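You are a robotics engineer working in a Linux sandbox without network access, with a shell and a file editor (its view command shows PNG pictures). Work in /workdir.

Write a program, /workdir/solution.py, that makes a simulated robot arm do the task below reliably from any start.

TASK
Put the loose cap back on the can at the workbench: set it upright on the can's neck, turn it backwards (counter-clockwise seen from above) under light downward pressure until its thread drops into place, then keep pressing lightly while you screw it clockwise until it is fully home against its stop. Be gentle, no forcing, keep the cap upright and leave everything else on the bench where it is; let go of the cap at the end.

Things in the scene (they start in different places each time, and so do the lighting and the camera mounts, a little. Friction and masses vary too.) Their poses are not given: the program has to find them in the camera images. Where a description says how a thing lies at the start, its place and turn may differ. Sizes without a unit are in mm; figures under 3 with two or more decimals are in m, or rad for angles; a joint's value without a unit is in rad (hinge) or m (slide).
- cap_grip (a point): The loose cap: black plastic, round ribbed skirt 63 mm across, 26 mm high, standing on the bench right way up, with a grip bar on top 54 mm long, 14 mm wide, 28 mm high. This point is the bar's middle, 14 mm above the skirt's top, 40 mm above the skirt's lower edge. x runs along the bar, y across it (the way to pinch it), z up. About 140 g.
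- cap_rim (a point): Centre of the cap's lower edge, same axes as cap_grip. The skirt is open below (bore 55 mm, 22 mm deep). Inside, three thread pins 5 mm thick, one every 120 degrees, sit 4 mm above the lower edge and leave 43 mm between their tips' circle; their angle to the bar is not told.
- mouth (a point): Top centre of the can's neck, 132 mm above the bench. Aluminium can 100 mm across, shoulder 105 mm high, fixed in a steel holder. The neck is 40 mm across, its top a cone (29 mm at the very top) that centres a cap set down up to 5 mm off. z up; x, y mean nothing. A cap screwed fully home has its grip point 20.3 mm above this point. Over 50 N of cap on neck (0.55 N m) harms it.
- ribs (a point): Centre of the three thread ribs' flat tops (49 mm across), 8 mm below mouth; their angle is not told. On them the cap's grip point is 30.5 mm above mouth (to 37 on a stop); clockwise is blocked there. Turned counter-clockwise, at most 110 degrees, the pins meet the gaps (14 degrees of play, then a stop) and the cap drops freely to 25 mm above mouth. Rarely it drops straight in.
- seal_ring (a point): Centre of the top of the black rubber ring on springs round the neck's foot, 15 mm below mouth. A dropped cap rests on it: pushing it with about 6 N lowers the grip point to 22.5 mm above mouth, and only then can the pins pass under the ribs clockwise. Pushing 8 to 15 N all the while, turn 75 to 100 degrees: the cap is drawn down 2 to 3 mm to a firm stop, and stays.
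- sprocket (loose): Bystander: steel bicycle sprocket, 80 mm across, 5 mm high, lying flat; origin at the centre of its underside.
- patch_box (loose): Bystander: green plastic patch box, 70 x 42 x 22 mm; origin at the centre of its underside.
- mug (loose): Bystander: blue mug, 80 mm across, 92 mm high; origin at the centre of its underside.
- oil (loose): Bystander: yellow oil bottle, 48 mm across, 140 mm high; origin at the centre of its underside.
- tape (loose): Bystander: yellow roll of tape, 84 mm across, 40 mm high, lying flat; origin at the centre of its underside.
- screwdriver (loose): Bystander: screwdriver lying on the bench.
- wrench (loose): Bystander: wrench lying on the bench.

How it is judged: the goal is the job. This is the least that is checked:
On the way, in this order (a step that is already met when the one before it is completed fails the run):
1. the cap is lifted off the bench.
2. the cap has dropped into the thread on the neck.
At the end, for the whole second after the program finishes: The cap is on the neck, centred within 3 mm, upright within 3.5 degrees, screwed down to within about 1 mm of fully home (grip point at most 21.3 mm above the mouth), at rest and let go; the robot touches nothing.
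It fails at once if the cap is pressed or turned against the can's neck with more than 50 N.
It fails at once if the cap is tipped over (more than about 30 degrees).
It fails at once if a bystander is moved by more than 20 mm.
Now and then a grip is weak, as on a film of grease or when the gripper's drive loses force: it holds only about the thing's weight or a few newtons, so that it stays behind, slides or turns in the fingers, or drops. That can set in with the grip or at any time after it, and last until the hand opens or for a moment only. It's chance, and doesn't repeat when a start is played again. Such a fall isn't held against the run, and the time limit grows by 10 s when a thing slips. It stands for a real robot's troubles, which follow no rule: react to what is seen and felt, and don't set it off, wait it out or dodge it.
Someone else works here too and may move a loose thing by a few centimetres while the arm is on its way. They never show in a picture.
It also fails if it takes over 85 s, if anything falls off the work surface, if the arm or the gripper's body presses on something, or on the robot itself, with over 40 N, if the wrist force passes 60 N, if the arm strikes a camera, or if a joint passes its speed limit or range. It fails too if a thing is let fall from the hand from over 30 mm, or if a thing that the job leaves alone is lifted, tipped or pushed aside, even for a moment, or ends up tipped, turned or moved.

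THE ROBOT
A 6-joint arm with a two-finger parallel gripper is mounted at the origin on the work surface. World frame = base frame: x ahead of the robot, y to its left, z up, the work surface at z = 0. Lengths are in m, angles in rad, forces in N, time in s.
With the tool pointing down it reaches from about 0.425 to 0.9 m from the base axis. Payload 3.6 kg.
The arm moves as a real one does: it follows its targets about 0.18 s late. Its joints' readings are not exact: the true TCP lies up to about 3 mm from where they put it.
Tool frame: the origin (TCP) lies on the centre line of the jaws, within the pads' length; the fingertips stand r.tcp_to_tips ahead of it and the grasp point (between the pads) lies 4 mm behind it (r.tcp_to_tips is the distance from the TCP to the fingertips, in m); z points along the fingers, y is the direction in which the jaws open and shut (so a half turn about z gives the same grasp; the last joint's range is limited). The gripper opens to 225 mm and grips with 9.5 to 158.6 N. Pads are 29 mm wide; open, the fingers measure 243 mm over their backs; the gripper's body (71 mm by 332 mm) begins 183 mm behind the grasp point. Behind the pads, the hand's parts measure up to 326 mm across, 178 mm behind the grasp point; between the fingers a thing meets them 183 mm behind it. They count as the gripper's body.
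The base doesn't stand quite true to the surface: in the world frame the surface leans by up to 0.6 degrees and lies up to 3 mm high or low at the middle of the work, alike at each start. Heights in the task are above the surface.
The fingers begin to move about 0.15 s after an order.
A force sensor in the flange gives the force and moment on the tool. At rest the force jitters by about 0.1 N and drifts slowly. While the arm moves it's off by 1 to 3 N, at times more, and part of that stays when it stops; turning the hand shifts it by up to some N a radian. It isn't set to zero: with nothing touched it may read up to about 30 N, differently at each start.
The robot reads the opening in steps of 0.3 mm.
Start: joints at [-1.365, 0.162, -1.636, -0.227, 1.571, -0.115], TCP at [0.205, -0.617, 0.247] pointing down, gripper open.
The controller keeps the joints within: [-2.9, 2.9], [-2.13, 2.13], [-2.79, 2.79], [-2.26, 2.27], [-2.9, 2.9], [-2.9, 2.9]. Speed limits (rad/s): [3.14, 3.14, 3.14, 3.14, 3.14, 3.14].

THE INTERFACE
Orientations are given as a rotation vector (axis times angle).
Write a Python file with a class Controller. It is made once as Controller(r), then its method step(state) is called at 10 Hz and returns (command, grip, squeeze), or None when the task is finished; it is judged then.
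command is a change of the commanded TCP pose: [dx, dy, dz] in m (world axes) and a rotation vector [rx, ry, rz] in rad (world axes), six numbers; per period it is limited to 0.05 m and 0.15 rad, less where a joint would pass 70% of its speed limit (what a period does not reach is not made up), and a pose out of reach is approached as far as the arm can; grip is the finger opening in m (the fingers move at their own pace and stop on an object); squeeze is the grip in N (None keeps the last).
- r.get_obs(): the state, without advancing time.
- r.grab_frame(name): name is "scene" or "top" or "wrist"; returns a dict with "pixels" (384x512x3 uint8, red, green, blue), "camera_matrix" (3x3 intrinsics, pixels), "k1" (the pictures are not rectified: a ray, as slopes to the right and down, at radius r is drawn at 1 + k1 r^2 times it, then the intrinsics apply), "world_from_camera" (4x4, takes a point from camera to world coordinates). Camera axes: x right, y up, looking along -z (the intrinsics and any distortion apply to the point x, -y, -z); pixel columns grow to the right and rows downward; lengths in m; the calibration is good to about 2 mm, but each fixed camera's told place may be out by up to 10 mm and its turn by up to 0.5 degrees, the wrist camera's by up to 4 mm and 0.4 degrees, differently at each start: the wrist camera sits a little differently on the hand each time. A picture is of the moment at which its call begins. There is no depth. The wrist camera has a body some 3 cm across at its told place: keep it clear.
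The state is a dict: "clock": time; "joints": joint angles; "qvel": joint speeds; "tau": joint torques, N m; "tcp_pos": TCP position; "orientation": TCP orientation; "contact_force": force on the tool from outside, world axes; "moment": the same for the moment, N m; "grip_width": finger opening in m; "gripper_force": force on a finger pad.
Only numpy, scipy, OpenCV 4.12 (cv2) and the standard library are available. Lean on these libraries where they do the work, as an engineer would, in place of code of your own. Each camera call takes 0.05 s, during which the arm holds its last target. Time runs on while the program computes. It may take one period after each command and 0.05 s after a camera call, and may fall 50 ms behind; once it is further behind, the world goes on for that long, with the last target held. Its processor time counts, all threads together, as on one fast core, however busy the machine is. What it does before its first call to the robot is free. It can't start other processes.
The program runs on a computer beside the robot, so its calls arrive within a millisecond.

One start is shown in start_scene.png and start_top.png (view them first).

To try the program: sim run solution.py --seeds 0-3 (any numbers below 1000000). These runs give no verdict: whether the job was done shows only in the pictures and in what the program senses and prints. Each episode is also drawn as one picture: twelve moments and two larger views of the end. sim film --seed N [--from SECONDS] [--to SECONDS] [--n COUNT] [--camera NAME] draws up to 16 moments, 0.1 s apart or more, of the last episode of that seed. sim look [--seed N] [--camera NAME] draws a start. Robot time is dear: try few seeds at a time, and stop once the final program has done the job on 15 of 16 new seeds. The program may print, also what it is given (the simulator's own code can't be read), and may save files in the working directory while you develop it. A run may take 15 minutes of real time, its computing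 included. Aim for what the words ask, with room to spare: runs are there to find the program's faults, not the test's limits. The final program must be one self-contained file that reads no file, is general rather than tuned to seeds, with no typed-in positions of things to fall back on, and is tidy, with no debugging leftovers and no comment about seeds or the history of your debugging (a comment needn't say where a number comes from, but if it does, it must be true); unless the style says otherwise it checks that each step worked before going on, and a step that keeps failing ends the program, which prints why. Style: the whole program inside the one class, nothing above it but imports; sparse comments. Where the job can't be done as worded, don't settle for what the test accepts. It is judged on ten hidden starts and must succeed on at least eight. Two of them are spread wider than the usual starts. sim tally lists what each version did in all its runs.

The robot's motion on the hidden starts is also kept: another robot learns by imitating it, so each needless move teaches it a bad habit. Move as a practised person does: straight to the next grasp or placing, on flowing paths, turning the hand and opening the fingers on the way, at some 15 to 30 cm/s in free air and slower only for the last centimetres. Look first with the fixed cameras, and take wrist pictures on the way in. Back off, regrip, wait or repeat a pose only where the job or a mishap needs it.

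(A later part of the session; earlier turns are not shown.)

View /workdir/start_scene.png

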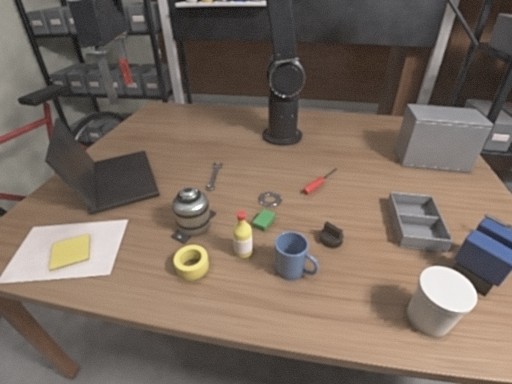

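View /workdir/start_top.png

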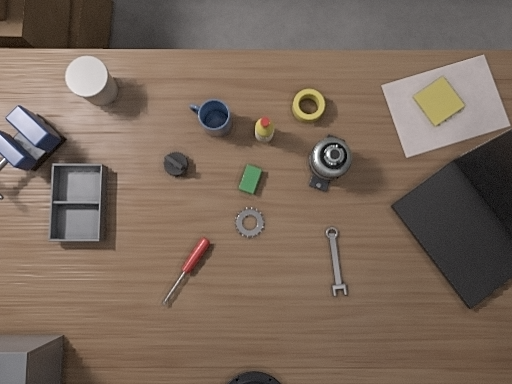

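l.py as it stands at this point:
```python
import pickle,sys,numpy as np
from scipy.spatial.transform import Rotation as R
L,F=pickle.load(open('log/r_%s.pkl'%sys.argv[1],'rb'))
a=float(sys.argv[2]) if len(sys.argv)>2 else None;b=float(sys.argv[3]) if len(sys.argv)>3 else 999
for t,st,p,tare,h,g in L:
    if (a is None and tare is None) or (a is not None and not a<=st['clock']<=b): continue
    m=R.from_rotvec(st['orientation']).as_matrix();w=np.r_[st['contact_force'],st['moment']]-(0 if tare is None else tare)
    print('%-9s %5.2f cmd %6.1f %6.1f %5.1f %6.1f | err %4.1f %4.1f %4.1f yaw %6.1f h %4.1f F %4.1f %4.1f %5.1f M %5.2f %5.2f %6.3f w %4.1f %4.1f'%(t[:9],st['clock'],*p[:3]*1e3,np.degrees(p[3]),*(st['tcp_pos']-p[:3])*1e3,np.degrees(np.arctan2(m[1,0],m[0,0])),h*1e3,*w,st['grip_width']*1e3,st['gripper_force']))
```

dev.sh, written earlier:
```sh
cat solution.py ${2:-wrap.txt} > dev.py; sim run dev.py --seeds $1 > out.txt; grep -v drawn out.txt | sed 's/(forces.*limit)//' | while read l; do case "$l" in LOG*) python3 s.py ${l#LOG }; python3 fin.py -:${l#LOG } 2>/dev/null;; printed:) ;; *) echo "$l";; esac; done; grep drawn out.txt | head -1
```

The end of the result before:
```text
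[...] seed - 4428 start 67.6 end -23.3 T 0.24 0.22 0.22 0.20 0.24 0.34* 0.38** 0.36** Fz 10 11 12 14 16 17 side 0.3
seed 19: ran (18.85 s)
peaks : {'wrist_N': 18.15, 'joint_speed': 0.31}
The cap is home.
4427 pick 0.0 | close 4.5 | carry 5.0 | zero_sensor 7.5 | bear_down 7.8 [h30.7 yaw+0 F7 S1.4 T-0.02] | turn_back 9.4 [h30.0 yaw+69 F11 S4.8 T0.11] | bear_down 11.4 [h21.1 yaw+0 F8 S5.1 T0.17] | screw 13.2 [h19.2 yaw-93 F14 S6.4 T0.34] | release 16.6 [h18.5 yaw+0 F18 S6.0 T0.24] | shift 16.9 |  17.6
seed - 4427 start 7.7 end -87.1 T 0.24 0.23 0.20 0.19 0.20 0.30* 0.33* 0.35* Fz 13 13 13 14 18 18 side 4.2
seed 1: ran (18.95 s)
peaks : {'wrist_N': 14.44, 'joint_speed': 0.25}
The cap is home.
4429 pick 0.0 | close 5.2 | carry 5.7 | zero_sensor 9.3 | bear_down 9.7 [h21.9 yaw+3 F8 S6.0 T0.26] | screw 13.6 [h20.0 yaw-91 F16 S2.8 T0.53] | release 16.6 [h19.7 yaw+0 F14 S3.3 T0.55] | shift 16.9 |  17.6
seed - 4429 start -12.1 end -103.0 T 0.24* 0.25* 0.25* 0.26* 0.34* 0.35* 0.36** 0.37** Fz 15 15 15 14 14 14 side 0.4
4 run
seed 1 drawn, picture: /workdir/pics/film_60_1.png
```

```bash
cd /workdir && cat solution.py && cat blind.txt && cat dev.sh
```

```bash
cd /workdir && python3 l.py 30345 3 14 | head -130; ls log | tail -20; cat wrap.txt
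```

```text
import cv2
import numpy as np
from scipy.spatial.transform import Rotation


class Controller:
    """Picks up the loose cap by its bar and screws it onto the can by feel.

    The job is a generator that yields one move [dx, dy, dz, dyaw] per period.
    """

    DT = 0.1
    SKIRT_TOP, MOUTH_HEIGHT = 0.026, 0.132  # above the bench
    GRASP, GRIP_POINT = 0.012, 0.014  # the TCP and the grip point above the skirt's top
    HOVER, ON_RIBS, ON_RING, IN_THREAD = 0.043, 0.0305, 0.025, 0.0225  # grip point above the mouth
    TRAVEL_HEIGHT, CARRY_HEIGHT, CLEAR_HEIGHT = 0.25, 0.215, 0.165
    SPEED, MIN_REACH = 0.29, 0.46
    SEARCH_AREA = (0.6, 0, SKIRT_TOP), (0.33, 0.57)  # middle and half sides of the bench within reach
    OPEN, AJAR, BAR_WIDTH = 0.044, 0.030, 0.014
    SQUEEZE = 11.0  # light, so that the jaws give way below the torque that harms the neck
    SEEK_FORCE, SCREW_FORCE = 7.0, 12.0  # on the neck, the cap's own weight included
    RIGID, SPRUNG = 10000.0, 2500.0  # contact stiffnesses assumed by the force control, N/m
    FLANGE_LEVER = 0.41
    LAST_CLEAR_ROW = 285  # the hand hides the wrist picture below this row

    class Stop(Exception):
        """The job cannot go on."""

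    def __init__(self, r):
        cv2.setNumThreads(1)
        self.r = r
        self.script = self.job()
        self.pose = None
        self.velocity = np.zeros(4)
        self.grip, self.squeeze = self.OPEN, self.SQUEEZE
        self.camera_error = np.zeros(3)
        self.sightings = []
        self.sag = 0.0
        self.regrips = 0

    def step(self, state):
        self.state = state
        self.tcp = np.array(state["tcp_pos"])
        self.axes = Rotation.from_rotvec(state["orientation"]).as_matrix()
        yaw = np.arctan2(self.axes[1, 0], self.axes[0, 0])
        if self.pose is None:
            self.pose = np.r_[self.tcp, yaw]
            self.lagged = self.pose.copy()
        self.yaw = self.nearest(yaw, self.pose[3], 2 * np.pi)
        try:
            move = next(self.script)
        except StopIteration:
            return None
        except self.Stop as reason:
            print("Stopped:", reason)
            return None
        self.lagged += 0.55 * (self.pose - self.lagged)  # where the late arm would be in free air
        self.pose += move
        return np.r_[move[:3], 0, 0, move[3]], self.grip, self.squeeze

    def job(self):
        self.survey()
        for _ in range(4):
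            if (yield from self.pick()) and (yield from self.carry()):
                break
            print("The cap is not in the hand; fetching it again.")
        else:
            raise self.Stop("the cap will not stay in the hand")
        yield from self.zero_sensor()
        for _ in range(3):
            yield from self.find_thread()
            if (yield from self.screw()):
                break
            print("The cap did not run in the thread; seating it again.")
        else:
            raise self.Stop("the cap will not screw home")
        yield from self.release()
        yield from self.shift(self.tcp[2] + 0.045, self.yaw, 0.005)
        print("The cap is home.")

    # Seeing

    @staticmethod
    def nearest(angle, reference, period):
        return angle + period * np.round((reference - angle) / period)

    @staticmethod
    def project(frame, points):
        pose, k = frame["world_from_camera"], frame["camera_matrix"]
        x, y, z = np.moveaxis((points - pose[:3, 3]) @ pose[:3, :3], -1, 0)
        u, v = x / -z, y / z
        stretch = 1 + frame["k1"] * (u * u + v * v)
        return np.stack([k[0, 0] * u * stretch + k[0, 2], k[1, 1] * v * stretch + k[1, 2]], -1)

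    def sample(self, frame, points):
        where = self.project(frame, points).astype(np.float32)
        return cv2.remap(frame["pixels"], where, None, cv2.INTER_LINEAR).astype(np.float32)

    def picture(self, name):
        frame = dict(self.r.grab_frame(name))
        if name == "wrist":
            frame["pixels"] = frame["pixels"][:self.LAST_CLEAR_ROW]
            frame["world_from_camera"] = np.array(frame["world_from_camera"])
            frame["world_from_camera"][:3, 3] -= self.axes @ self.camera_error
        frame["level"] = float(np.percentile(frame["pixels"][::8, ::8].mean(-1), 60))
        return frame

    def in_view(self, point, margin):
        u, v = self.project(self.hand_camera, (point - self.tcp) @ self.axes)
        return margin < u < 512 - margin and margin < v < self.LAST_CLEAR_ROW - margin

    def plan_view(self, frame, centre, half, cell):
        """Points of a level grid, with the relative brightness and the greyness seen at each."""
        xs, ys = (centre[i] + np.arange(-half[i], half[i] + cell / 2, cell) for i in (0, 1))
        points = np.stack(np.broadcast_arrays(xs[:, None], ys, centre[2]), -1)
        red, green, blue = cv2.split(self.sample(frame, points))
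        high, low = np.maximum(np.maximum(red, green), blue), np.minimum(np.minimum(red, green), blue)
        grey = np.clip((0.3 - (high - low) / (high + 10)) / 0.12, 0, 1)
        return points, (red + green + blue) / (3 * frame["level"]), grey

    @staticmethod
    def ring_mean(image, cell, inner, outer):
        n = int(outer / cell)
        radius = np.hypot(*np.mgrid[-n:n + 1, -n:n + 1]) * cell
        kernel = (radius >= inner) & (radius <= outer)
        return cv2.filter2D(image, -1, (kernel / kernel.sum()).astype(np.float32))

    def fit_circle(self, frame, centre, radius, depth, colour):
        """Fits the outline of a dark upright cylinder; returns its top's centre and the share that fits."""
        angles = np.linspace(0, 2 * np.pi, 60, endpoint=False)
        normals = np.c_[np.cos(angles), np.sin(angles), np.zeros(60)]
        design = np.c_[normals[:, :2], np.ones(60)]
        steps = np.linspace(-0.004, 0.004, 33)
        centre = np.array(centre)
        for _ in range(2):
            outline = centre + radius * normals
            outline[:, 2] -= depth * (normals @ (frame["world_from_camera"][:3, 3] - centre) > 0)
            profiles = self.sample(frame, outline[:, None] + normals[:, None] * steps[:, None]) @ colour
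            slopes = cv2.GaussianBlur(np.gradient(profiles, axis=1), (0, 0), 2, sigmaY=0.3)
            edges, strength = steps[slopes.argmax(1)], slopes.max(1)
            trust = np.clip(strength / max(np.median(strength), 1e-6), 0, 1) * (abs(edges) < steps[-1])
            weights = trust
            for power in (0.5, 0.5, 0.5, 1, 1, 1):
                fit = np.linalg.lstsq(design * weights[:, None], edges * weights, rcond=None)[0]
                misfit = edges - design @ fit
                weights = trust / (1 + (misfit / 0.0005) ** 2) ** power
            centre[:2] += fit[:2]
        return centre, np.mean((abs(misfit) < 0.001) & (trust > 0.2) & (abs(fit[2]) < 0.002))

    def fit_cap(self, frame, centre):
        return self.fit_circle(frame, centre, 0.0307, self.SKIRT_TOP, [1, 0, -0.3])

    def spot_cap(self, frame, centre, half, cell):
        """Centre of the skirt's top: the roundest lone dark disc of the cap's size, or None."""
        points, value, grey = self.plan_view(frame, centre, half, cell)
        dark = grey * np.clip((1 - value) / 0.2, 0, 1)
        score = self.ring_mean(dark * (value > 0), cell, 0, 0.030) - self.ring_mean(dark, cell, 0.033, 0.047)
        found, best = None, 1.15
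        for _ in range(3):
            _, peak, _, (column, row) = cv2.minMaxLoc(score)
            if peak < 0.55:
                break
            cap, support = self.fit_cap(frame, points[row, column])
            if support > 0.3 and peak + support > best:
                found, best = cap, peak + support
            cv2.circle(score, (column, row), int(0.04 / cell), 0, -1)
        return found

    def spot_can(self, frame, centre, half, cell):
        """Rough place of the mouth, from the black seal between bright neck and shoulder, or None."""
        points, value, grey = self.plan_view(frame, np.r_[centre[:2], self.MOUTH_HEIGHT - 0.012], half, cell)
        neck, seal, shoulder = (self.ring_mean(np.minimum(value, 1.3), cell, *radii)
                                for radii in ((0.013, 0.022), (0.026, 0.031), (0.036, 0.045)))
        score = (np.minimum(neck, shoulder) - seal) * self.ring_mean(grey, cell, 0, 0.045)
        _, peak, _, (column, row) = cv2.minMaxLoc(score)
        return points[row, column, :2] if peak > 0.2 else None

    def bar_angle(self, frame, cap):
        """The direction along which the edges on top of the cap line up best."""
        points, value, _ = self.plan_view(frame, cap + [0, 0, 0.016], (0.024, 0.024), 0.001)
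        offsets = (points - cap)[..., :2]
        inside = np.linalg.norm(offsets, axis=-1) < 0.021
        offsets, slopes = offsets[inside], np.stack(np.gradient(np.log(value + 0.15)), -1)[inside]
        angles = np.radians(np.arange(0, 180, 1.5))
        strength = [np.sum(np.bincount((offsets @ normal * 1000 + 24.5).astype(int), slopes @ normal) ** 2)
                    for normal in np.c_[-np.sin(angles), np.cos(angles)]]
        return angles[np.argmax(strength)]

    def calibrate_wrist(self):
        """Finds how far the wrist camera is off its told place, from the tips of the open red pads."""
        frame = self.picture("wrist")
        hand = np.eye(4)
        hand[:3, :3], hand[:3, 3] = self.axes, self.tcp
        self.hand_camera = dict(frame, world_from_camera=np.linalg.inv(hand) @ frame["world_from_camera"])
        eye = self.hand_camera["world_from_camera"][:3, 3]
        xs, zs = np.arange(-0.03, 0.03, 0.0005), np.arange(-0.04, 0.04, 0.0005)
        width, rays = self.state["grip_width"], []
        for y in (-width / 2, width / 2):
            red = self.sample(self.hand_camera, np.stack(np.broadcast_arrays(xs[:, None], y, zs), -1)) @ [1, -2, 1]
            across = red[:, zs < -0.015].mean(1)
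            x = xs[across >= (across.min() + np.percentile(across, 80)) / 2].mean()
            along = red[np.argsort(abs(xs - x))[:24]].mean(0)
            z = zs[along >= (along[zs < -0.015].mean() + along[-10:].mean()) / 2].max()
            rays.append((np.array([x, y, z]) - eye) / (z - eye[2]))
        depth = (width + 0.0018) / (rays[1][1] - rays[0][1])  # the tips look a little wider apart than the pads
        error = eye + depth * np.mean(rays, 0) - [0, 0, self.r.tcp_to_tips]
        if np.linalg.norm(error) < 0.009:
            self.camera_error = error

    def survey(self):
        self.calibrate_wrist()
        for _ in range(3):
            frame = self.picture("top")
            self.can = self.spot_can(frame, *self.SEARCH_AREA, 0.003)
            if self.can is not None and self.look_for_cap(frame, *self.SEARCH_AREA, 0.004):
                return
        raise self.Stop("the top camera does not show both the can and the cap")

    def look_for_cap(self, frame, centre, half, cell):
        cap = self.spot_cap(frame, centre, half, cell)
        if cap is not None:
            self.cap, self.bar = cap, self.bar_angle(frame, cap)
        return cap is not None

    def track_can(self, frame):
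        guess = self.can if self.sightings else self.spot_can(frame, self.can, (0.07, 0.07), 0.002)
        if guess is None:
            return
        centre, support = self.fit_circle(frame, np.r_[guess, self.MOUTH_HEIGHT], 0.012, 0, [1, 1, 1])
        if support < 0.8:
            return
        self.sightings.append((centre[:2], frame["world_from_camera"][:3, 3], self.tcp[:2]))
        # Unknowns: x and y of the mouth, the error of its height and the error of the hand's yaw.
        rows, values = [[0, 0, 1 / 0.004, 0], [0, 0, 0, 1 / 0.01]], [0, 0]
        for seen, eye, tcp in self.sightings:
            slant, (dx, dy) = (seen - eye[:2]) / (eye[2] - self.MOUTH_HEIGHT), seen - tcp
            spread = 0.0002 + 0.003 * np.hypot(dx, dy)
            rows += list(np.c_[np.eye(2), slant, [-dy, dx]] / spread)
            values += list(seen / spread)
        self.can = np.linalg.lstsq(np.array(rows), np.array(values), rcond=None)[0][:2]

    def watch_sag(self, frame):
        """Notes how far the cap has slid down in the fingers; parallax shifts it towards the camera."""
        centre, support = self.fit_cap(frame, self.tcp + self.axes[:, 2] * (self.GRASP + 0.008))
        if support > 0.42:
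            x, _, z = (centre - self.tcp) @ self.axes
            eye = self.hand_camera["world_from_camera"][:3, 3]
            sag = z - self.GRASP + x * (z - eye[2]) / eye[0]
            self.sag = min(sag, 0.022) if sag > 0.011 else 0.0

    # Moving in free air

    def brake(self, distance, top, rate):
        lead, left = rate * self.DT / 2, abs(distance)
        return np.sign(distance) * min(top, np.sqrt(2 * rate * left + lead ** 2) - lead, left / self.DT)

    def heading(self, goal):
        """Straight for the goal, but skirting the zone near the base that the tool cannot reach."""
        here = self.pose[:2]
        distance = np.linalg.norm(goal - here)
        way = (goal - here) / max(distance, 1e-9)
        keep_out, along = min(self.MIN_REACH, np.linalg.norm(goal)), -here @ way
        if 0 < along < distance and np.linalg.norm(here + along * way) < keep_out:
            side = np.sign(here[0] * way[1] - here[1] * way[0])
            angle = np.arctan2(-here[1], -here[0]) - side * np.arcsin(min(1, keep_out / np.linalg.norm(here)))
            way = np.array([np.cos(angle), np.sin(angle)])
        return way, distance

    def fly(self, xy, yaw, gaps, heights, speed=SPEED):
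        """One period's move towards xy and yaw, at a height given as a function of the gap still to go."""
        way, distance = self.heading(xy)
        turn = yaw - self.pose[3]
        rise = np.interp(distance + 0.02 * abs(turn), gaps, heights) - self.pose[2]
        turn_rate = min(abs(turn) * self.SPEED / max(distance - 0.08, 0.01), 1.3)
        change = np.r_[way * self.brake(distance, speed, 0.35), self.brake(rise, 0.24, 0.35),
                       self.brake(turn, turn_rate, 2)] - self.velocity
        change[:2] *= min(1, 0.07 / max(np.linalg.norm(change[:2]), 1e-9))
        change[2:] = np.clip(change[2:], [-0.07, -0.3], [0.07, 0.3])
        self.velocity += change
        return self.velocity * self.DT

    def shift(self, z, yaw, within):
        """Moves up or down over the can; briskly, because the joints stick when they reverse slowly."""
        self.velocity[:] = 0
        for _ in range(20):
            if abs(self.tcp[2] - z) < within and abs(self.yaw - yaw) < 0.03:
                return
            yield self.fly(self.can, yaw, [0], [z])

    def neutral_yaw(self, xy):
        """The yaw that puts the last joint in the middle of its range when the hand is over xy."""
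        swing = np.arctan2(xy[1], xy[0]) - np.arctan2(self.tcp[1], self.tcp[0])
        return self.yaw + self.state["joints"][5] + swing

    def placing_yaw(self, yaw):
        """The nearest yaw that leaves the last joint room for both the turn back and the screwing."""
        middle = self.neutral_yaw(self.can)
        return np.clip(yaw, middle - 0.7, middle + 0.3)

    def grasp_yaw(self):
        middle = self.neutral_yaw(self.cap)
        options = self.nearest(self.bar, middle, np.pi) + np.pi * np.array([-1, 0, 1])
        return min(options[abs(options - middle) < 2.3],
                   key=lambda yaw: abs(yaw - self.yaw) + 1.5 * abs(self.placing_yaw(yaw) - yaw))

    def gap_to(self, xy):
        return np.linalg.norm(xy[:2] - self.tcp[:2])

    def can_in_sight(self):
        return 0.05 < self.gap_to(self.can) < 0.2 and self.in_view(np.r_[self.can, self.MOUTH_HEIGHT], 20)

    def pick(self):
        self.grip, self.sag = self.OPEN, 0.0
        yaw, seen, misses = self.grasp_yaw(), False, 0
        for tick in range(250):
            level = self.cap[2] + self.GRASP
            if tick % 3 == 0 and self.tcp[2] > level + 0.02:
                if self.gap_to(self.cap) < 0.2 and self.in_view(self.cap, 35):
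                    half, cell = (0.09, 0.002) if misses < 2 else (0.24, 0.003)
                    if self.look_for_cap(self.picture("wrist"), self.cap, (half, half), cell):
                        seen, misses, yaw = True, 0, self.nearest(self.bar, yaw, np.pi)
                        if abs(yaw - self.neutral_yaw(self.cap)) > 2.6:
                            yaw = self.grasp_yaw()
                    elif self.tcp[2] > level + 0.06:
                        seen, misses = False, misses + 1
                    if misses == 6:
                        self.look_for_cap(self.picture("top"), *self.SEARCH_AREA, 0.004)
                    if misses == 12:
                        raise self.Stop("the cap is nowhere to be seen standing upright")
                elif self.can_in_sight():
                    self.track_can(self.picture("wrist"))
            goal = self.cap[:2] - 0.001 * self.axes[:2, 0]  # the cap's shadow draws the fit towards the camera
            if seen and np.linalg.norm(self.tcp - np.r_[goal, level]) < 0.007:
                return (yield from self.close(lambda: self.fly(goal, yaw, [0], [level])))
            clear = max(self.CLEAR_HEIGHT, level + 0.04)
            heights = [level, clear] if seen else [clear + 0.03] * 2
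            yield self.fly(goal, yaw, [0.004, 0.02, 0.25], heights + [self.TRAVEL_HEIGHT])
        raise self.Stop("the arm does not reach the cap")

    def close(self, settle):
        """Shuts the fingers, once more if the hold is weak; True if they hold the bar squarely and firmly."""
        for last_try in (False, True):
            self.grip = 0.0
            for _ in range(8):
                yield settle()
                if not self.weak() and abs(self.state["grip_width"] - self.BAR_WIDTH) < 0.0006:
                    self.resting_force = self.wrench()[2]
                    return True
            if last_try or self.state["grip_width"] < 0.009:
                return False
            self.grip = self.AJAR
            for _ in range(4):
                yield settle()

    def carry(self):
        grasp_yaw, yaw = self.pose[3], self.placing_yaw(self.pose[3])
        for tick in range(200):
            if self.state["grip_width"] < 0.009:
                over_can = self.gap_to(self.can) < 0.02
                top = self.level(self.ON_RIBS) - self.GRASP if over_can else self.SKIRT_TOP
                self.cap, self.bar = np.r_[self.tcp[:2], top], self.yaw
                return False
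            if tick % 3 == 0 and self.tcp[2] > 0.1 and 0.04 < self.gap_to(self.can) < 0.2:
                frame = self.picture("wrist")
                self.watch_sag(frame)
                if self.can_in_sight():
                    self.track_can(frame)
            hover = self.level(self.HOVER) + self.sag
            heights = [hover, hover + 0.015, self.CARRY_HEIGHT + self.sag]
            goal = self.can * (1 - 0.001 / np.linalg.norm(self.can))  # the arm bows outwards when it presses
            if self.sightings and self.gap_to(goal) < 0.003 and abs(self.tcp[2] - hover) < 0.005:
                return True
            if not self.sightings and self.gap_to(self.can) < 0.12:
                # The fingers hide the mouth: pass to the side from which the camera sees it.
                goal, heights = self.can - 0.08 * self.axes[:2, 1], heights[-1:] * 3
            yield self.fly(goal, yaw if self.pose[2] > 0.06 else grasp_yaw, [0.004, 0.02, 0.1], heights,
                           np.interp(self.pose[2], [0.13, 0.17], [0, self.SPEED]))
        raise self.Stop("the can's mouth was not found or not reached")

    # Working by feel

    def wrench(self):
        return np.r_[self.state["contact_force"], self.state["moment"]]

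    def load(self):
        return self.wrench() - self.tare

    def level(self, height):
        """The TCP's z for a height of the grip point above the mouth."""
        return self.MOUTH_HEIGHT + height + self.GRASP - self.GRIP_POINT

    def weak(self):
        return self.state["gripper_force"] < 0.6 * self.SQUEEZE

    def pried(self):
        """The angle by which the bar has turned in the jaws, forcing them apart."""
        return max(self.state["grip_width"] - self.BAR_WIDTH, 0) / 0.025

    def press(self, force, turn=0.0, stiffness=RIGID):
        """One period's move that pushes down with this force and yields to side loads."""
        load = self.load()
        side = np.array([-load[4], load[3]]) / self.FLANGE_LEVER  # the moments drift less than the side forces
        size = np.linalg.norm(side)
        slide = side / max(size, 1e-9) * np.clip(8e-5 * (size - 1.2), 0, 0.0005)
        rise = 0.5 * ((load[2] - force) / stiffness + self.lagged[2] - self.pose[2])
        rise = -0.0008 if load[2] < 1.5 else np.clip(rise, -0.0006, 0.0008)
        return np.r_[slide, rise, turn]

    def zero_sensor(self):
        for _ in range(4):
            readings = []
            for _ in range(3):
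                yield np.array([0, 0, -0.0006, 0])
                readings.append(self.wrench())
            self.tare = np.mean(readings[1:], 0)
            if self.tare[2] < self.resting_force + 5:
                return
            # It touches already, so it hangs lower than it seemed.
            yield from self.shift(self.tcp[2] + 0.012, self.yaw, 0.002)
        raise self.Stop("the cap meets something above the neck")

    def bear_down(self):
        """Lowers the cap until it bears; True if what it bears on gives like the sprung seal ring."""
        touched, trail = None, []
        for tick in range(90):
            force, torque, z = *self.load()[[2, 5]], self.tcp[2]
            if force > 8.5:
                if len(trail) < 3:
                    return False
                heights, forces = np.transpose(trail)
                return np.ptp(heights) > 0.0015 and 600 < -np.polyfit(heights, forces, 1)[0] < 3500
            if z < self.level(0.006):
                break
            if self.weak() and z < self.level(self.ON_RIBS + 0.001):
                return False
            touched = (touched or z) if force > (0.8 if touched else 1.5) else None
            trail = trail[-7:] + [(z, force)] if force > 4 else []
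            giving = touched and touched - z > 0.0007
            if tick < 3:
                idle_torque = torque
            wedged = self.pried() > 0 and abs(torque - idle_torque) > 0.15  # a pin is riding down an edge
            turn = 0.02 * np.sign(torque - idle_torque) if wedged else 0.0
            yield self.press(self.SCREW_FORCE, turn, self.SPRUNG if giving else self.RIGID)
        raise self.Stop("the cap does not come to bear on the neck")

    def turn_back(self):
        """Turns counter-clockwise until the support goes; True if it runs against the stop instead."""
        rate, start, floor = 0.0, self.pose[3], self.tcp[2] - 0.0012
        while not self.weak():
            if self.pried() > 0.02:
                back = self.yaw - self.pried() - 0.08 - self.pose[3]
                for _ in range(4):
                    yield self.press(self.SEEK_FORCE, back / 4)
                return True
            if self.load()[2] < 3.5 or self.tcp[2] < floor:
                rest = max(self.yaw + 0.16 - self.pose[3], 0)  # on to the middle of the gap
                yield self.press(self.SEEK_FORCE, rest)
                break
            if self.pose[3] - start > 2.35 or self.state["joints"][5] < -2.7:
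                raise self.Stop("the cap does not drop into the thread")
            rate = min(rate + 0.025, 0.065)
            yield self.press(self.SEEK_FORCE, rate)
        return False

    def find_thread(self):
        blocked = False
        for _ in range(14):
            dropped = (yield from self.bear_down()) or blocked and self.tcp[2] < self.level(0.026)
            low, high = (0.0155, 0.030) if dropped else (0.026, 0.040)
            if not self.level(low) < self.tcp[2] < self.level(high) or self.weak() or self.pried() > 0.04:
                yield from self.regrip(self.ON_RING if dropped else self.ON_RIBS, 1)
            elif dropped:
                return
            else:
                blocked = yield from self.turn_back()
        raise self.Stop("the cap does not settle on the seal ring")

    def release(self):
        self.grip = self.AJAR
        yield np.array([0, 0, 0, self.yaw - self.pose[3]])
        for _ in range(15):
            if self.state["grip_width"] > self.AJAR - 0.008:
                return
            yield np.zeros(4)
        raise self.Stop("the fingers do not open")

    def regrip(self, height, sense):
        """Takes a fresh hold of the cap, which stands on the neck meanwhile; sense is that of the last turn."""
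        self.regrips += 1
        if self.regrips > 8:
            raise self.Stop("the cap keeps slipping in the fingers")
        print("Taking a fresh hold of the cap.")
        yaw, z = self.yaw - sense * self.pried(), self.level(height)
        yield from self.release()
        if self.tcp[2] < z + 0.004:
            yield from self.shift(z + 0.01, yaw, 0.005)
        yield from self.shift(z, yaw, 0.002)
        if not (yield from self.close(lambda: np.zeros(4))) and self.state["grip_width"] < 0.009:
            raise self.Stop("the cap is no longer between the fingers")

    def screw(self):
        """Turns clockwise under pressure; True once the firm stop is felt where it belongs."""
        start, floor = self.pose[3], self.tcp[2] - 0.005
        rate, torques, snag = 0.0, [], -np.inf
        for _ in range(250):
            force, torque = self.load()[[2, 5]]
            pried = self.pried()
            turned = start - self.yaw - pried
            # The torque reading wanders as the hand turns, so only a sharp step in it counts.
            before = torques[-2] if len(torques) > 4 else None
            stepped = before is not None and torque > before + 0.09
            slack = self.weak() or before is not None and torque < before - 0.05
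            blocked = not slack and (pried > 0.012 or pried > 0 and stepped)
            # An early block is taken for the stop only if it is still there after a fresh hold.
            same_snag = turned < snag + 0.09
            if blocked and (turned > 1.45 or same_snag and turned > 1.25):
                yield self.press(self.SCREW_FORCE, 0.6 * (self.yaw - self.pose[3]))
                if self.pried() > 0 and self.load()[5] > torque - 0.04 and not self.weak():
                    return True
                continue
            if turned > 2.05 or self.state["joints"][5] > 2.75:
                break
            if self.weak() or pried > 0.03 or self.tcp[2] < floor:
                if blocked:
                    if same_snag:
                        break
                    snag, self.squeeze = turned, self.SQUEEZE + 1.5
                yield from self.regrip(self.IN_THREAD, -1)
                rate, torques, floor = 0.0, [], self.tcp[2] - 0.009
                continue
            if force > (7 if rate else 9):
                rate = min(rate + 0.025, np.interp(start - self.pose[3], [1.1, 1.33, 1.55], [0.075, 0.04, 0.024]))
                torques.append(torque)
            else:
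                rate, torques = 0.0, []
            yield self.press(self.SCREW_FORCE, -rate, self.SPRUNG if force < 10.3 else self.RIGID)
        while self.pose[3] < start - 1e-3:
            yield self.press(self.SCREW_FORCE, min(start - self.pose[3], 0.05))
        yield from self.regrip(self.ON_RING, 1)
        return False


_Base = Controller
class Controller(_Base):
    def __init__(s, r):
        import numpy as np
        np.set_printoptions(precision=4, suppress=True)
        super().__init__(r); s._log=[]; s._fr=[]
    def _tag(s):
        g=s.script; n=''
        while g is not None and getattr(g,'gi_frame',None) is not None:
            n=g.gi_code.co_name; g=g.gi_yieldfrom
        return n
    def picture(s, name):
        f=super().picture(name); s._fr.append((name,s.state,f)); return f
    def step(s, st):
        import pickle, os
        out=super().step(st)
        s._log.append((s._tag(),st,s.pose.copy(),getattr(s,'tare',None),st["tcp_pos"][2]-s.level(0),s.grip))
        if out is None:
            pickle.dump((s._log,s._fr),open('/workdir/log/r_%d.pkl'%os.getpid(),'wb')); print('LOG',os.getpid())
        return out
    def track_can(s, frame):
        if s._tag()=='carry' and getattr(s,'_near',False): super().track_can(frame)
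    def fly(s, xy, *a):
        if s._tag()=='carry' and np.linalg.norm(xy-s.can)>.05 and s.gap_to(xy)<.04: s._near=True
        return super().fly(xy,*a)
cat solution.py ${2:-wrap.txt} > dev.py; sim run dev.py --seeds $1 > out.txt; grep -v drawn out.txt | sed 's/(forces.*limit)//' | while read l; do case "$l" in LOG*) python3 s.py ${l#LOG }; python3 fin.py -:${l#LOG } 2>/dev/null;; printed:) ;; *) echo "$l";; esac; done; grep drawn out.txt | head -1
```

```text
pick       3.05 cmd  657.0 -111.7 169.0  -87.0 | err -13.7 -6.8 27.3 yaw  -89.9 h 66.3 F -16.5  0.2  -4.6 M  0.05  0.49  0.148 w 44.0  0.0
pick       3.15 cmd  657.2 -111.7 145.5  -87.0 | err -7.6 -3.8 45.0 yaw  -89.4 h 60.6 F -16.7  0.9  -3.7 M  0.05  0.55  0.146 w 44.0  0.0
pick       3.25 cmd  656.7 -111.9 121.5  -87.0 | err  1.5 -2.7 61.0 yaw  -88.3 h 52.5 F -13.8  0.7  -0.7 M -0.04  0.25  0.161 w 44.0  0.0
pick       3.40 cmd  656.7 -111.9  99.1  -87.0 | err  4.8 -1.7 59.2 yaw  -87.6 h 28.2 F -14.6  0.4  -3.0 M -0.00  0.50  0.146 w 44.0  0.0
pick       3.50 cmd  656.7 -111.9  80.1  -87.0 | err  5.8 -1.9 60.3 yaw  -87.4 h 10.3 F -15.8  0.3  -2.8 M -0.05  0.47  0.141 w 44.0  0.0
pick       3.60 cmd  657.3 -112.7  64.6  -88.4 | err  5.3 -1.1 54.6 yaw  -87.4 h -10.8 F -14.7  1.6  -4.0 M -0.06  0.48  0.146 w 44.0  0.0
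pick       3.75 cmd  657.3 -112.7  52.6  -88.5 | err  4.7 -0.9 39.9 yaw  -87.4 h -37.6 F -16.0 -0.2  -4.3 M -0.02  0.53  0.137 w 44.0  0.0
pick       3.85 cmd  657.3 -112.7  44.1  -88.5 | err  5.4 -1.1 35.0 yaw  -87.5 h -50.9 F -16.2 -0.3  -3.6 M -0.05  0.48  0.138 w 44.0  0.0
pick       3.95 cmd  657.1 -113.7  39.1  -88.5 | err  5.7 -0.2 27.2 yaw  -88.0 h -63.8 F -16.8 -0.4  -5.4 M -0.05  0.49  0.157 w 44.0  0.0
pick       4.10 cmd  657.1 -113.7  38.0  -88.5 | err  4.4  0.2 13.7 yaw  -88.3 h -78.3 F -15.7 -0.4  -5.8 M -0.06  0.49  0.151 w 44.0  0.0
pick       4.20 cmd  657.1 -113.7  38.0  -88.5 | err  2.9  0.6  7.3 yaw  -88.3 h -84.7 F -15.5 -0.7  -5.2 M -0.07  0.47  0.124 w 44.0  0.0
close      4.30 cmd  657.1 -113.7  38.0  -88.5 | err  1.8  0.9  3.5 yaw  -88.3 h -88.5 F -15.6 -0.5  -5.9 M -0.07  0.46  0.149 w 44.0  0.0
close      4.40 cmd  657.1 -113.7  38.0  -88.5 | err  1.2  1.1  1.9 yaw  -88.3 h -90.1 F -15.8 -0.3  -4.3 M -0.06  0.47  0.158 w 44.0  0.0
close      4.50 cmd  657.1 -113.7  38.0  -88.5 | err  0.9  1.2  1.3 yaw  -88.3 h -90.7 F -15.8  0.3  -3.9 M -0.02  0.52  0.151 w 41.0  0.0
close      4.60 cmd  657.1 -113.7  38.0  -88.5 | err  0.7  1.0  1.0 yaw  -88.4 h -91.0 F -16.0  0.4  -3.9 M  0.00  0.53  0.126 w 29.4  0.0
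close      4.70 cmd  657.1 -113.7  38.0  -88.5 | err  0.4  0.5  0.8 yaw  -88.4 h -91.2 F -15.6  0.1  -3.7 M -0.02  0.52  0.147 w 16.1  0.0
carry      4.80 cmd  657.1 -113.7  45.0  -88.5 | err  0.4  0.1 -6.2 yaw  -88.5 h -91.2 F -15.7  0.1  -3.7 M  0.10  0.38  0.168 w 13.9 11.0
carry      4.90 cmd  657.1 -113.7  59.0  -88.5 | err  0.4 -0.1 -20.2 yaw  -88.5 h -91.2 F -15.3  0.3  -4.1 M  0.10  0.36  0.171 w 13.9 11.0
carry      5.00 cmd  657.1 -113.7  80.0  -88.5 | err -1.3  0.2 -41.1 yaw  -88.5 h -91.1 F -13.3 -0.4  -5.2 M -0.19 -0.01  0.154 w 13.9 11.0
carry      5.10 cmd  657.1 -113.7 104.0  -86.8 | err -5.3  1.3 -59.0 yaw  -88.5 h -85.0 F -16.1  1.3 -10.7 M -0.02  0.53  0.156 w 13.9 11.0
carry      5.20 cmd  657.1 -113.7 128.0  -83.3 | err -4.3  1.0 -66.4 yaw  -88.5 h -68.4 F -15.7 -0.4  -9.0 M -0.10  0.36  0.148 w 13.9 11.0
carry      5.30 cmd  657.1 -113.7 151.0  -78.2 | err -3.6  0.7 -68.5 yaw  -87.9 h -47.5 F -15.8  0.6  -7.0 M -0.05  0.39  0.143 w 13.9 11.0
carry      5.40 cmd  656.2 -106.7 170.5  -71.3 | err -2.1 -6.4 -65.1 yaw  -85.5 h -24.6 F -16.4 -0.7  -7.1 M -0.06  0.38  0.129 w 13.9 11.0
carry      5.55 cmd  654.4  -92.8 186.5  -63.9 | err  0.4 -20.5 -50.5 yaw  -80.3 h  5.9 F -14.8 -0.5  -6.4 M -0.11  0.31  0.122 w 13.9 11.0
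carry      5.65 cmd  651.7  -72.0 199.0  -56.9 | err  1.7 -39.5 -47.0 yaw  -75.6 h 22.0 F -15.0 -2.6  -6.4 M -0.46  0.41  0.104 w 13.9 11.0
carry      5.75 cmd  648.1  -44.2 207.9  -51.1 | err  4.3 -58.5 -39.5 yaw  -69.3 h 38.5 F -13.4 -3.9  -4.3 M -0.41  0.37  0.100 w 13.9 11.0
carry      5.90 cmd  644.5  -16.5 213.4  -46.4 | err  5.6 -65.2 -26.1 yaw  -60.6 h 57.4 F -15.3 -5.7  -5.3 M -0.43  0.31  0.081 w 13.9 11.0
carry      6.00 cmd  641.4    7.9 215.0  -42.9 | err  6.2 -70.1 -19.4 yaw  -55.6 h 65.6 F -14.7 -5.7  -5.9 M -0.35  0.36  0.107 w 13.9 11.0
carry      6.10 cmd  645.2   33.3 215.0  -41.0 | err -0.3 -71.1 -12.5 yaw  -50.8 h 72.5 F -15.0 -1.5  -5.6 M -0.09  0.40  0.085 w 13.9 11.0
carry      6.25 cmd  655.7   57.6 215.0  -39.5 | err -13.3 -62.8 -5.8 yaw  -45.4 h 79.2 F -15.0 -3.7  -4.2 M -0.25  0.38  0.063 w 13.9 11.0
carry      6.35 cmd  664.1   79.1 215.0  -39.3 | err -21.3 -63.4 -3.9 yaw  -43.1 h 81.1 F -20.2 -4.1  -7.9 M -0.23  0.97  0.044 w 13.9 11.0
carry      6.45 cmd  670.5   97.8 215.0  -39.3 | err -20.7 -59.6  0.1 yaw  -41.0 h 85.1 F -14.5 -3.5  -6.2 M -0.06  0.41  0.057 w 13.9 11.0
carry      6.60 cmd  675.3  113.5 215.0  -39.3 | err -15.4 -46.1  0.7 yaw  -39.7 h 85.7 F -14.0 -2.5  -6.5 M -0.14  0.41  0.044 w 13.9 11.0
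carry      6.70 cmd  678.9  126.0 215.0  -39.3 | err -12.9 -41.7  0.8 yaw  -39.5 h 85.8 F -13.2 -3.4  -6.5 M -0.14  0.35  0.056 w 13.9 11.0
carry      6.80 cmd  681.5  135.1 215.0  -39.3 | err -9.9 -34.1  0.7 yaw  -39.3 h 85.7 F -14.1 -0.8  -7.2 M -0.00  0.33  0.048 w 13.9 11.0
carry      6.95 cmd  683.1  140.9 215.0  -39.3 | err -5.8 -20.9  0.5 yaw  -39.3 h 85.5 F -12.7 -1.5  -5.0 M -0.05  0.35  0.047 w 13.9 11.0
carry      7.05 cmd  683.6  143.0 215.0  -39.3 | err -3.8 -14.3  0.5 yaw  -39.2 h 85.5 F -13.3 -2.2  -5.7 M -0.02  0.34  0.048 w 13.9 11.0
carry      7.15 cmd  683.6  143.0 215.0  -39.3 | err -1.8 -7.3  0.5 yaw  -39.2 h 85.5 F -13.1 -2.7  -6.3 M  0.02  0.34  0.052 w 13.9 11.0
carry      7.30 cmd  683.6  143.0 215.0  -39.3 | err -0.4 -1.8  0.5 yaw  -39.2 h 85.5 F -12.6 -2.4  -5.7 M -0.03  0.34  0.052 w 13.9 11.0
carry      7.40 cmd  683.6  142.9 215.0  -39.3 | err -0.1 -0.8  0.5 yaw  -39.3 h 85.5 F -13.4 -2.6  -6.0 M -0.09  0.36  0.046 w 13.9 11.0
carry      7.50 cmd  683.6  142.9 215.0  -39.3 | err  0.0 -0.5  0.6 yaw  -39.3 h 85.6 F -13.7 -2.7  -6.2 M -0.11  0.37  0.051 w 13.9 11.0
carry      7.65 cmd  683.6  142.9 215.0  -39.3 | err  0.1 -0.4  0.5 yaw  -39.3 h 85.5 F -13.6 -2.7  -6.2 M -0.13  0.36  0.052 w 13.9 11.0
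carry      7.75 cmd  683.6  142.9 215.0  -39.3 | err  0.1 -0.4  0.6 yaw  -39.3 h 85.6 F -13.5 -2.8  -6.4 M -0.10  0.35  0.043 w 13.9 11.0
carry      7.85 cmd  683.6  142.9 215.0  -39.3 | err  0.1 -0.3  0.5 yaw  -39.3 h 85.5 F -13.5 -2.8  -6.2 M -0.10  0.39  0.034 w 13.9 11.0
carry      8.00 cmd  683.6  142.9 215.0  -39.3 | err  0.1 -0.3  0.6 yaw  -39.3 h 85.6 F -13.6 -2.7  -6.3 M -0.11  0.37  0.037 w 13.9 11.0
carry      8.10 cmd  683.6  142.9 215.0  -39.3 | err  0.0 -0.3  0.5 yaw  -39.3 h 85.5 F -13.6 -2.8  -6.3 M -0.13  0.37  0.037 w 13.9 11.0
carry      8.20 cmd  683.6  142.9 215.0  -39.3 | err  0.1 -0.3  0.6 yaw  -39.3 h 85.6 F -13.5 -2.7  -6.4 M -0.10  0.39  0.065 w 13.9 11.0
carry      8.35 cmd  683.6  142.9 215.0  -39.3 | err  0.1 -0.3  0.5 yaw  -39.3 h 85.5 F -13.6 -2.8  -6.5 M -0.11  0.37  0.045 w 13.9 11.0
carry      8.45 cmd  683.6  142.9 215.0  -39.3 | err  0.1 -0.3  0.5 yaw  -39.3 h 85.5 F -13.5 -2.6  -6.4 M -0.11  0.36  0.028 w 13.9 11.0
carry      8.55 cmd  683.6  142.9 215.0  -39.3 | err  0.0 -0.2  0.5 yaw  -39.3 h 85.5 F -13.5 -2.7  -6.4 M -0.11  0.36  0.038 w 13.9 11.0
carry      8.70 cmd  683.6  142.9 215.0  -39.3 | err  0.1 -0.3  0.5 yaw  -39.3 h 85.5 F -13.5 -2.6  -6.5 M -0.10  0.37  0.028 w 13.9 11.0
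carry      8.80 cmd  683.6  142.9 215.0  -39.3 | err  0.0 -0.3  0.5 yaw  -39.3 h 85.5 F -13.4 -2.6  -6.3 M -0.11  0.37  0.051 w 13.9 11.0
carry      8.90 cmd  683.6  142.9 215.0  -39.3 | err  0.0 -0.3  0.5 yaw  -39.3 h 85.5 F -13.5 -2.7  -6.4 M -0.11  0.36  0.039 w 13.9 11.0
carry      9.05 cmd  683.6  142.9 215.0  -39.3 | err  0.0 -0.3  0.5 yaw  -39.3 h 85.5 F -13.8 -2.5  -6.3 M -0.09  0.37  0.047 w 13.9 11.0
carry      9.15 cmd  683.6  142.9 215.0  -39.3 | err  0.1 -0.3  0.5 yaw  -39.3 h 85.5 F -13.6 -2.5  -6.4 M -0.10  0.37  0.045 w 13.9 11.0
carry      9.25 cmd  683.6  143.0 215.0  -39.3 | err  0.1 -0.3  0.5 yaw  -39.3 h 85.5 F -13.6 -2.7  -6.2 M -0.13  0.37  0.043 w 13.9 11.0
carry      9.40 cmd  683.6  142.9 215.0  -39.3 | err  0.1 -0.3  0.6 yaw  -39.3 h 85.6 F -13.5 -2.9  -6.4 M -0.11  0.38  0.030 w 13.9 11.0
carry      9.50 cmd  683.6  143.0 215.0  -39.3 | err  0.1 -0.3  0.5 yaw  -39.3 h 85.5 F -13.5 -2.8  -6.3 M -0.10  0.38  0.041 w 13.9 11.0
carry      9.60 cmd  683.6  142.9 215.0  -39.3 | err  0.1 -0.3  0.5 yaw  -39.3 h 85.5 F -13.6 -2.7  -6.4 M -0.10  0.38  0.065 w 13.9 11.0
carry      9.75 cmd  683.6  142.9 215.0  -39.3 | err  0.0 -0.3  0.5 yaw  -39.3 h 85.5 F -13.5 -2.6  -6.2 M -0.10  0.37  0.038 w 13.9 11.0
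carry      9.85 cmd  683.6  142.9 215.0  -39.3 | err  0.1 -0.3  0.5 yaw  -39.3 h 85.5 F -13.6 -2.9  -6.4 M -0.12  0.35  0.037 w 13.9 11.0
carry      9.95 cmd  683.6  143.0 215.0  -39.3 | err  0.0 -0.2  0.5 yaw  -39.3 h 85.5 F -13.5 -3.0  -6.5 M -0.11  0.37  0.034 w 13.9 11.0
carry     10.10 cmd  683.6  142.9 215.0  -39.3 | err  0.0 -0.3  0.5 yaw  -39.3 h 85.5 F -13.4 -2.7  -6.3 M -0.12  0.38  0.016 w 13.9 11.0
carry     10.20 cmd  683.6  142.9 215.0  -39.3 | err  0.1 -0.3  0.6 yaw  -39.3 h 85.6 F -13.6 -2.6  -6.4 M -0.11  0.37  0.037 w 13.9 11.0
carry     10.30 cmd  683.6  142.9 215.0  -39.3 | err  0.1 -0.3  0.5 yaw  -39.3 h 85.5 F -13.6 -2.7  -6.4 M -0.10  0.36  0.048 w 13.9 11.0
carry     10.45 cmd  683.6  142.9 215.0  -39.3 | err  0.0 -0.3  0.5 yaw  -39.3 h 85.5 F -13.7 -2.8  -6.4 M -0.11  0.38  0.065 w 13.9 11.0
carry     10.55 cmd  683.6  142.9 215.0  -39.3 | err  0.1 -0.2  0.5 yaw  -39.3 h 85.5 F -13.5 -2.8  -6.2 M -0.11  0.38  0.046 w 13.9 11.0
carry     10.65 cmd  683.6  142.9 215.0  -39.3 | err  0.1 -0.3  0.5 yaw  -39.3 h 85.5 F -13.6 -2.8  -6.4 M -0.11  0.37  0.052 w 13.9 11.0
carry     10.80 cmd  683.6  142.9 215.0  -39.3 | err  0.1 -0.3  0.5 yaw  -39.3 h 85.5 F -13.5 -2.9  -6.2 M -0.11  0.36  0.046 w 13.9 11.0
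carry     10.90 cmd  683.6  142.9 215.0  -39.3 | err  0.0 -0.3  0.5 yaw  -39.3 h 85.5 F -13.7 -2.7  -6.3 M -0.12  0.38  0.049 w 13.9 11.0
carry     11.00 cmd  683.6  142.9 215.0  -39.3 | err  0.0 -0.3  0.5 yaw  -39.3 h 85.5 F -13.4 -2.9  -6.5 M -0.11  0.35  0.050 w 13.9 11.0
carry     11.15 cmd  683.6  142.9 215.0  -39.3 | err  0.0 -0.3  0.5 yaw  -39.3 h 85.5 F -13.6 -2.8  -6.4 M -0.13  0.40  0.052 w 13.9 11.0
carry     11.25 cmd  683.6  143.0 215.0  -39.3 | err  0.0 -0.2  0.5 yaw  -39.3 h 85.5 F -13.4 -2.7  -6.4 M -0.11  0.37  0.041 w 13.9 11.0
carry     11.35 cmd  683.6  142.9 215.0  -39.3 | err  0.0 -0.3  0.5 yaw  -39.3 h 85.5 F -13.6 -2.9  -6.5 M -0.11  0.38  0.049 w 13.9 11.0
carry     11.50 cmd  683.6  142.9 215.0  -39.3 | err  0.1 -0.3  0.5 yaw  -39.3 h 85.5 F -13.4 -2.8  -6.3 M -0.11  0.37  0.065 w 13.9 11.0
carry     11.60 cmd  683.6  142.9 215.0  -39.3 | err  0.1 -0.3  0.5 yaw  -39.3 h 85.5 F -13.5 -2.8  -6.2 M -0.11  0.35  0.052 w 13.9 11.0
carry     11.70 cmd  683.6  142.9 215.0  -39.3 | err  0.0 -0.3  0.5 yaw  -39.3 h 85.5 F -13.7 -2.5  -6.5 M -0.11  0.37  0.057 w 13.9 11.0
carry     11.85 cmd  683.6  142.9 215.0  -39.3 | err  0.1 -0.3  0.6 yaw  -39.3 h 85.6 F -13.6 -2.7  -6.1 M -0.12  0.36  0.037 w 13.9 11.0
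carry     11.95 cmd  683.6  142.9 215.0  -39.3 | err  0.1 -0.3  0.5 yaw  -39.3 h 85.5 F -13.6 -2.7  -6.3 M -0.10  0.39  0.044 w 13.9 11.0
carry     12.05 cmd  683.6  143.0 215.0  -39.3 | err  0.0 -0.3  0.5 yaw  -39.3 h 85.5 F -13.6 -2.8  -6.1 M -0.11  0.39  0.040 w 13.9 11.0
carry     12.20 cmd  683.6  142.9 215.0  -39.3 | err  0.1 -0.3  0.5 yaw  -39.3 h 85.5 F -13.5 -2.7  -6.2 M -0.10  0.36  0.048 w 13.9 11.0
carry     12.30 cmd  683.6  143.0 215.0  -39.3 | err  0.1 -0.3  0.6 yaw  -39.3 h 85.6 F -13.6 -2.8  -6.2 M -0.11  0.37  0.028 w 13.9 11.0
carry     12.40 cmd  683.6  142.9 215.0  -39.3 | err  0.0 -0.3  0.5 yaw  -39.3 h 85.5 F -13.5 -2.8  -6.2 M -0.11  0.37  0.030 w 13.9 11.0
carry     12.55 cmd  683.6  142.9 215.0  -39.3 | err  0.0 -0.3  0.6 yaw  -39.3 h 85.6 F -13.4 -2.7  -6.4 M -0.09  0.38  0.028 w 13.9 11.0
carry     12.65 cmd  683.6  142.9 215.0  -39.3 | err  0.0 -0.3  0.5 yaw  -39.3 h 85.5 F -13.4 -2.6  -6.2 M -0.11  0.38  0.044 w 13.9 11.0
carry     12.75 cmd  683.6  142.9 215.0  -39.3 | err  0.1 -0.3  0.6 yaw  -39.3 h 85.6 F -13.6 -2.7  -6.1 M -0.11  0.38  0.046 w 13.9 11.0
carry     12.90 cmd  683.6  142.9 215.0  -39.3 | err  0.1 -0.3  0.5 yaw  -39.3 h 85.5 F -13.5 -2.7  -6.2 M -0.10  0.36  0.045 w 13.9 11.0
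carry     13.00 cmd  683.6  142.9 215.0  -39.3 | err  0.0 -0.3  0.5 yaw  -39.3 h 85.5 F -13.6 -2.7  -6.1 M -0.10  0.37  0.047 w 13.9 11.0
carry     13.10 cmd  683.6  142.9 215.0  -39.3 | err  0.1 -0.3  0.5 yaw  -39.3 h 85.5 F -13.5 -2.6  -6.4 M -0.13  0.36  0.044 w 13.9 11.0
carry     13.25 cmd  683.6  142.9 215.0  -39.3 | err  0.1 -0.3  0.6 yaw  -39.3 h 85.6 F -13.5 -2.6  -6.1 M -0.13  0.36  0.036 w 13.9 11.0
carry     13.35 cmd  683.6  142.9 215.0  -39.3 | err  0.1 -0.3  0.6 yaw  -39.3 h 85.6 F -13.5 -2.8  -6.3 M -0.11  0.36  0.047 w 13.9 11.0
carry     13.45 cmd  683.6  142.9 215.0  -39.3 | err  0.1 -0.2  0.6 yaw  -39.3 h 85.6 F -13.4 -2.8  -6.2 M -0.12  0.39  0.054 w 13.9 11.0
carry     13.60 cmd  683.6  142.9 215.0  -39.3 | err  0.1 -0.3  0.5 yaw  -39.3 h 85.5 F -13.6 -2.6  -6.1 M -0.10  0.36  0.044 w 13.9 11.0
carry     13.70 cmd  683.6  142.9 215.0  -39.3 | err  0.1 -0.3  0.5 yaw  -39.3 h 85.5 F -13.6 -2.6  -6.4 M -0.09  0.37  0.028 w 13.9 11.0
carry     13.80 cmd  683.6  142.9 215.0  -39.3 | err  0.1 -0.3  0.5 yaw  -39.3 h 85.5 F -13.5 -2.6  -6.1 M -0.11  0.38  0.050 w 13.9 11.0
carry     13.95 cmd  683.6  142.9 215.0  -39.3 | err  0.1 -0.3  0.5 yaw  -39.3 h 85.5 F -13.6 -2.5  -6.1 M -0.10  0.37  0.057 w 13.9 11.0
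r_27220.pkl
r_27221.pkl
r_30144.pkl
r_30147.pkl
r_30236.pkl
r_30323.pkl
r_30344.pkl
r_30345.pkl
r_4425.pkl
r_4427.pkl
r_4428.pkl
r_4429.pkl
r_5492.pkl
r_5495.pkl
r_5496.pkl
r_5501.pkl
r_8511.pkl
r_8609.pkl
r_9247.pkl
r_9593.pkl


_Base = Controller
class Controller(_Base):
    def __init__(s, r):
        import numpy as np
        np.set_printoptions(precision=4, suppress=True)
        super().__init__(r); s._log=[]; s._fr=[]
    def _tag(s):
        g=s.script; n=''
        while g is not None and getattr(g,'gi_frame',None) is not None:
            n=g.gi_code.co_name; g=g.gi_yieldfrom
        return n
    def picture(s, name):
        f=super().picture(name); s._fr.append((name,s.state,f)); return f
    def step(s, st):
        import pickle, os
        out=super().step(st)
        s._log.append((s._tag(),st,s.pose.copy(),getattr(s,'tare',None),st["tcp_pos"][2]-s.level(0),s.grip))
        if out is None:
            pickle.dump((s._log,s._fr),open('/workdir/log/r_%d.pkl'%os.getpid(),'wb')); print('LOG',os.getpid())
        return out
```

```bash
cd /workdir && cat > chk.py <<'E'
import pickle,sys,numpy as np,cv2
from solution import Controller
ims=[]
for i in sys.argv[1:]:
    log,fr=pickle.load(open(f'log/r_{i}.pkl','rb'))
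    c=Controller(None)
    top=[f for n,s,f in fr if n=='top'][0]
    can=c.spot_can(top,*c.SEARCH_AREA,0.003)
    for n,s,f in [x for x in fr if 5.8<x[1]['clock']<8.5]:
        c.tcp=np.array(s['tcp_pos']); c.can=can; c.sightings=[]
        g=c.spot_can(f,can,(.07,.07),.002)
        sup=c.fit_circle(f,np.r_[g,.132],.012,0,[1,1,1]) if g is not None else None
        print(i,round(s['clock'],2),round(c.gap_to(can),3),can,g,sup)
    ims.append(f['pixels'])
cv2.imwrite('pics/chk.png',np.hstack(ims)[...,::-1])
E
python3 chk.py 30345 30344
```

View /workdir/pics/chk.png

```text
30345 6.1 0.119 [0.633 0.081] None None
30345 6.45 0.046 [0.633 0.081] None None
30345 6.8 0.043 [0.633 0.081] [0.639 0.079] (array([0.64023357, 0.07904106, 0.132     ]), np.float64(0.65))
30345 7.15 0.073 [0.633 0.081] [0.641 0.079] (array([0.64079051, 0.07904193, 0.132     ]), np.float64(0.9833333333333333))
30345 7.5 0.08 [0.633 0.081] [0.641 0.079] (array([0.64092517, 0.07906722, 0.132     ]), np.float64(1.0))
30345 7.85 0.08 [0.633 0.081] [0.641 0.079] (array([0.6408179 , 0.07907906, 0.132     ]), np.float64(1.0))
30345 8.2 0.08 [0.633 0.081] [0.641 0.079] (array([0.64089768, 0.07912854, 0.132     ]), np.float64(1.0))
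30344 6.0 0.15 [0.516 0.174] None None
30344 6.35 0.067 [0.516 0.174] None None
30344 7.0 0.062 [0.516 0.174] [0.518 0.182] (array([0.51659572, 0.18057574, 0.132     ]), np.float64(1.0))
30344 7.35 0.079 [0.516 0.174] [0.518 0.18 ] (array([0.51689328, 0.18065575, 0.132     ]), np.float64(1.0))
30344 7.7 0.08 [0.516 0.174] [0.518 0.18 ] (array([0.5168017 , 0.18064894, 0.132     ]), np.float64(1.0))
30344 8.05 0.08 [0.516 0.174] [0.518 0.18 ] (array([0.51674447, 0.1806147 , 0.132     ]), np.float64(1.0))
30344 8.4 0.08 [0.516 0.174] [0.518 0.18 ] (array([0.51682886, 0.18065037, 0.132     ]), np.float64(1.0))
```

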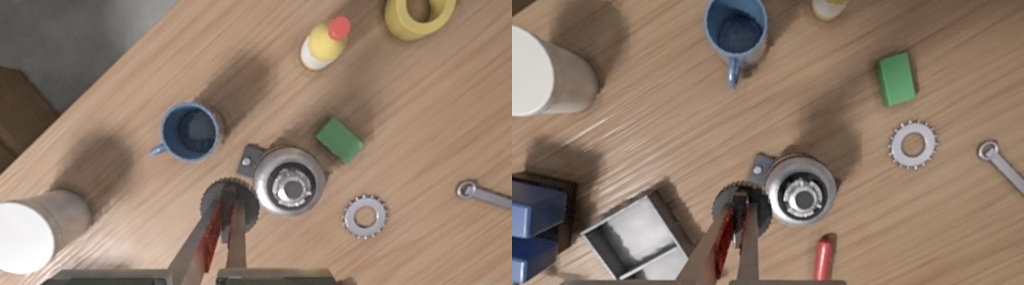

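```bash
cd /workdir && sed -i "s/if s._tag()=='carry' and/if s._log and s._log[-1][0]=='carry' and/g" blind.txt && tail -6 blind.txt && bash dev.sh 4,23 blind.txt
```

```text
        return out
    def track_can(s, frame):
        if s._log and s._log[-1][0]=='carry' and getattr(s,'_near',False): super().track_can(frame)
    def fly(s, xy, *a):
        if s._log and s._log[-1][0]=='carry' and np.linalg.norm(xy-s.can)>.05 and s.gap_to(xy)<.04: s._near=True
        return super().fly(xy,*a)
seed 4: ran (17.45 s)
peaks : {'wrist_N': 14.44, 'joint_speed': 0.31}
The cap is home.
7568 pick 0.0 | close 4.3 | carry 4.8 | zero_sensor 8.2 | bear_down 8.4 [h21.0 yaw+0 F8 S2.2 T0.03] | screw 11.8 [h19.4 yaw-95 F15 S2.8 T0.45] | release 15.2 [h18.8 yaw+0 F16 S1.2 T0.54] | shift 15.4 |  16.1
seed - 7568 start -39.3 end -134.3 T 0.18 0.17 0.19 0.18 0.19 0.30* 0.35** 0.39** Fz 12 12 12 15 16 16 side 0.6
seed 23: ran (18.2 s)
peaks : {'wrist_N': 16.74, 'joint_speed': 0.24}; upsets: ['cap was moved 27 mm at 1.6 s']
The cap is home.
7567 pick 0.0 | close 3.7 | carry 4.2 | zero_sensor 8.1 | bear_down 8.4 [h21.4 yaw-3 F8 S5.2 T-0.32] | screw 12.0 [h19.3 yaw-101 F13 S4.5 T-1.00] | release 15.9 [h18.5 yaw+0 F17 S3.0 T-1.28] | shift 16.2 |  16.9
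seed - 7567 start -32.2 end -133.2 T 0.35 0.32 0.31 0.28 0.38* 0.43* 0.41*** 0.38*** Fz 12 12 12 13 17 17 side 0.3
2 run
seed 4 drawn, picture: /workdir/pics/film_62_4.png
```

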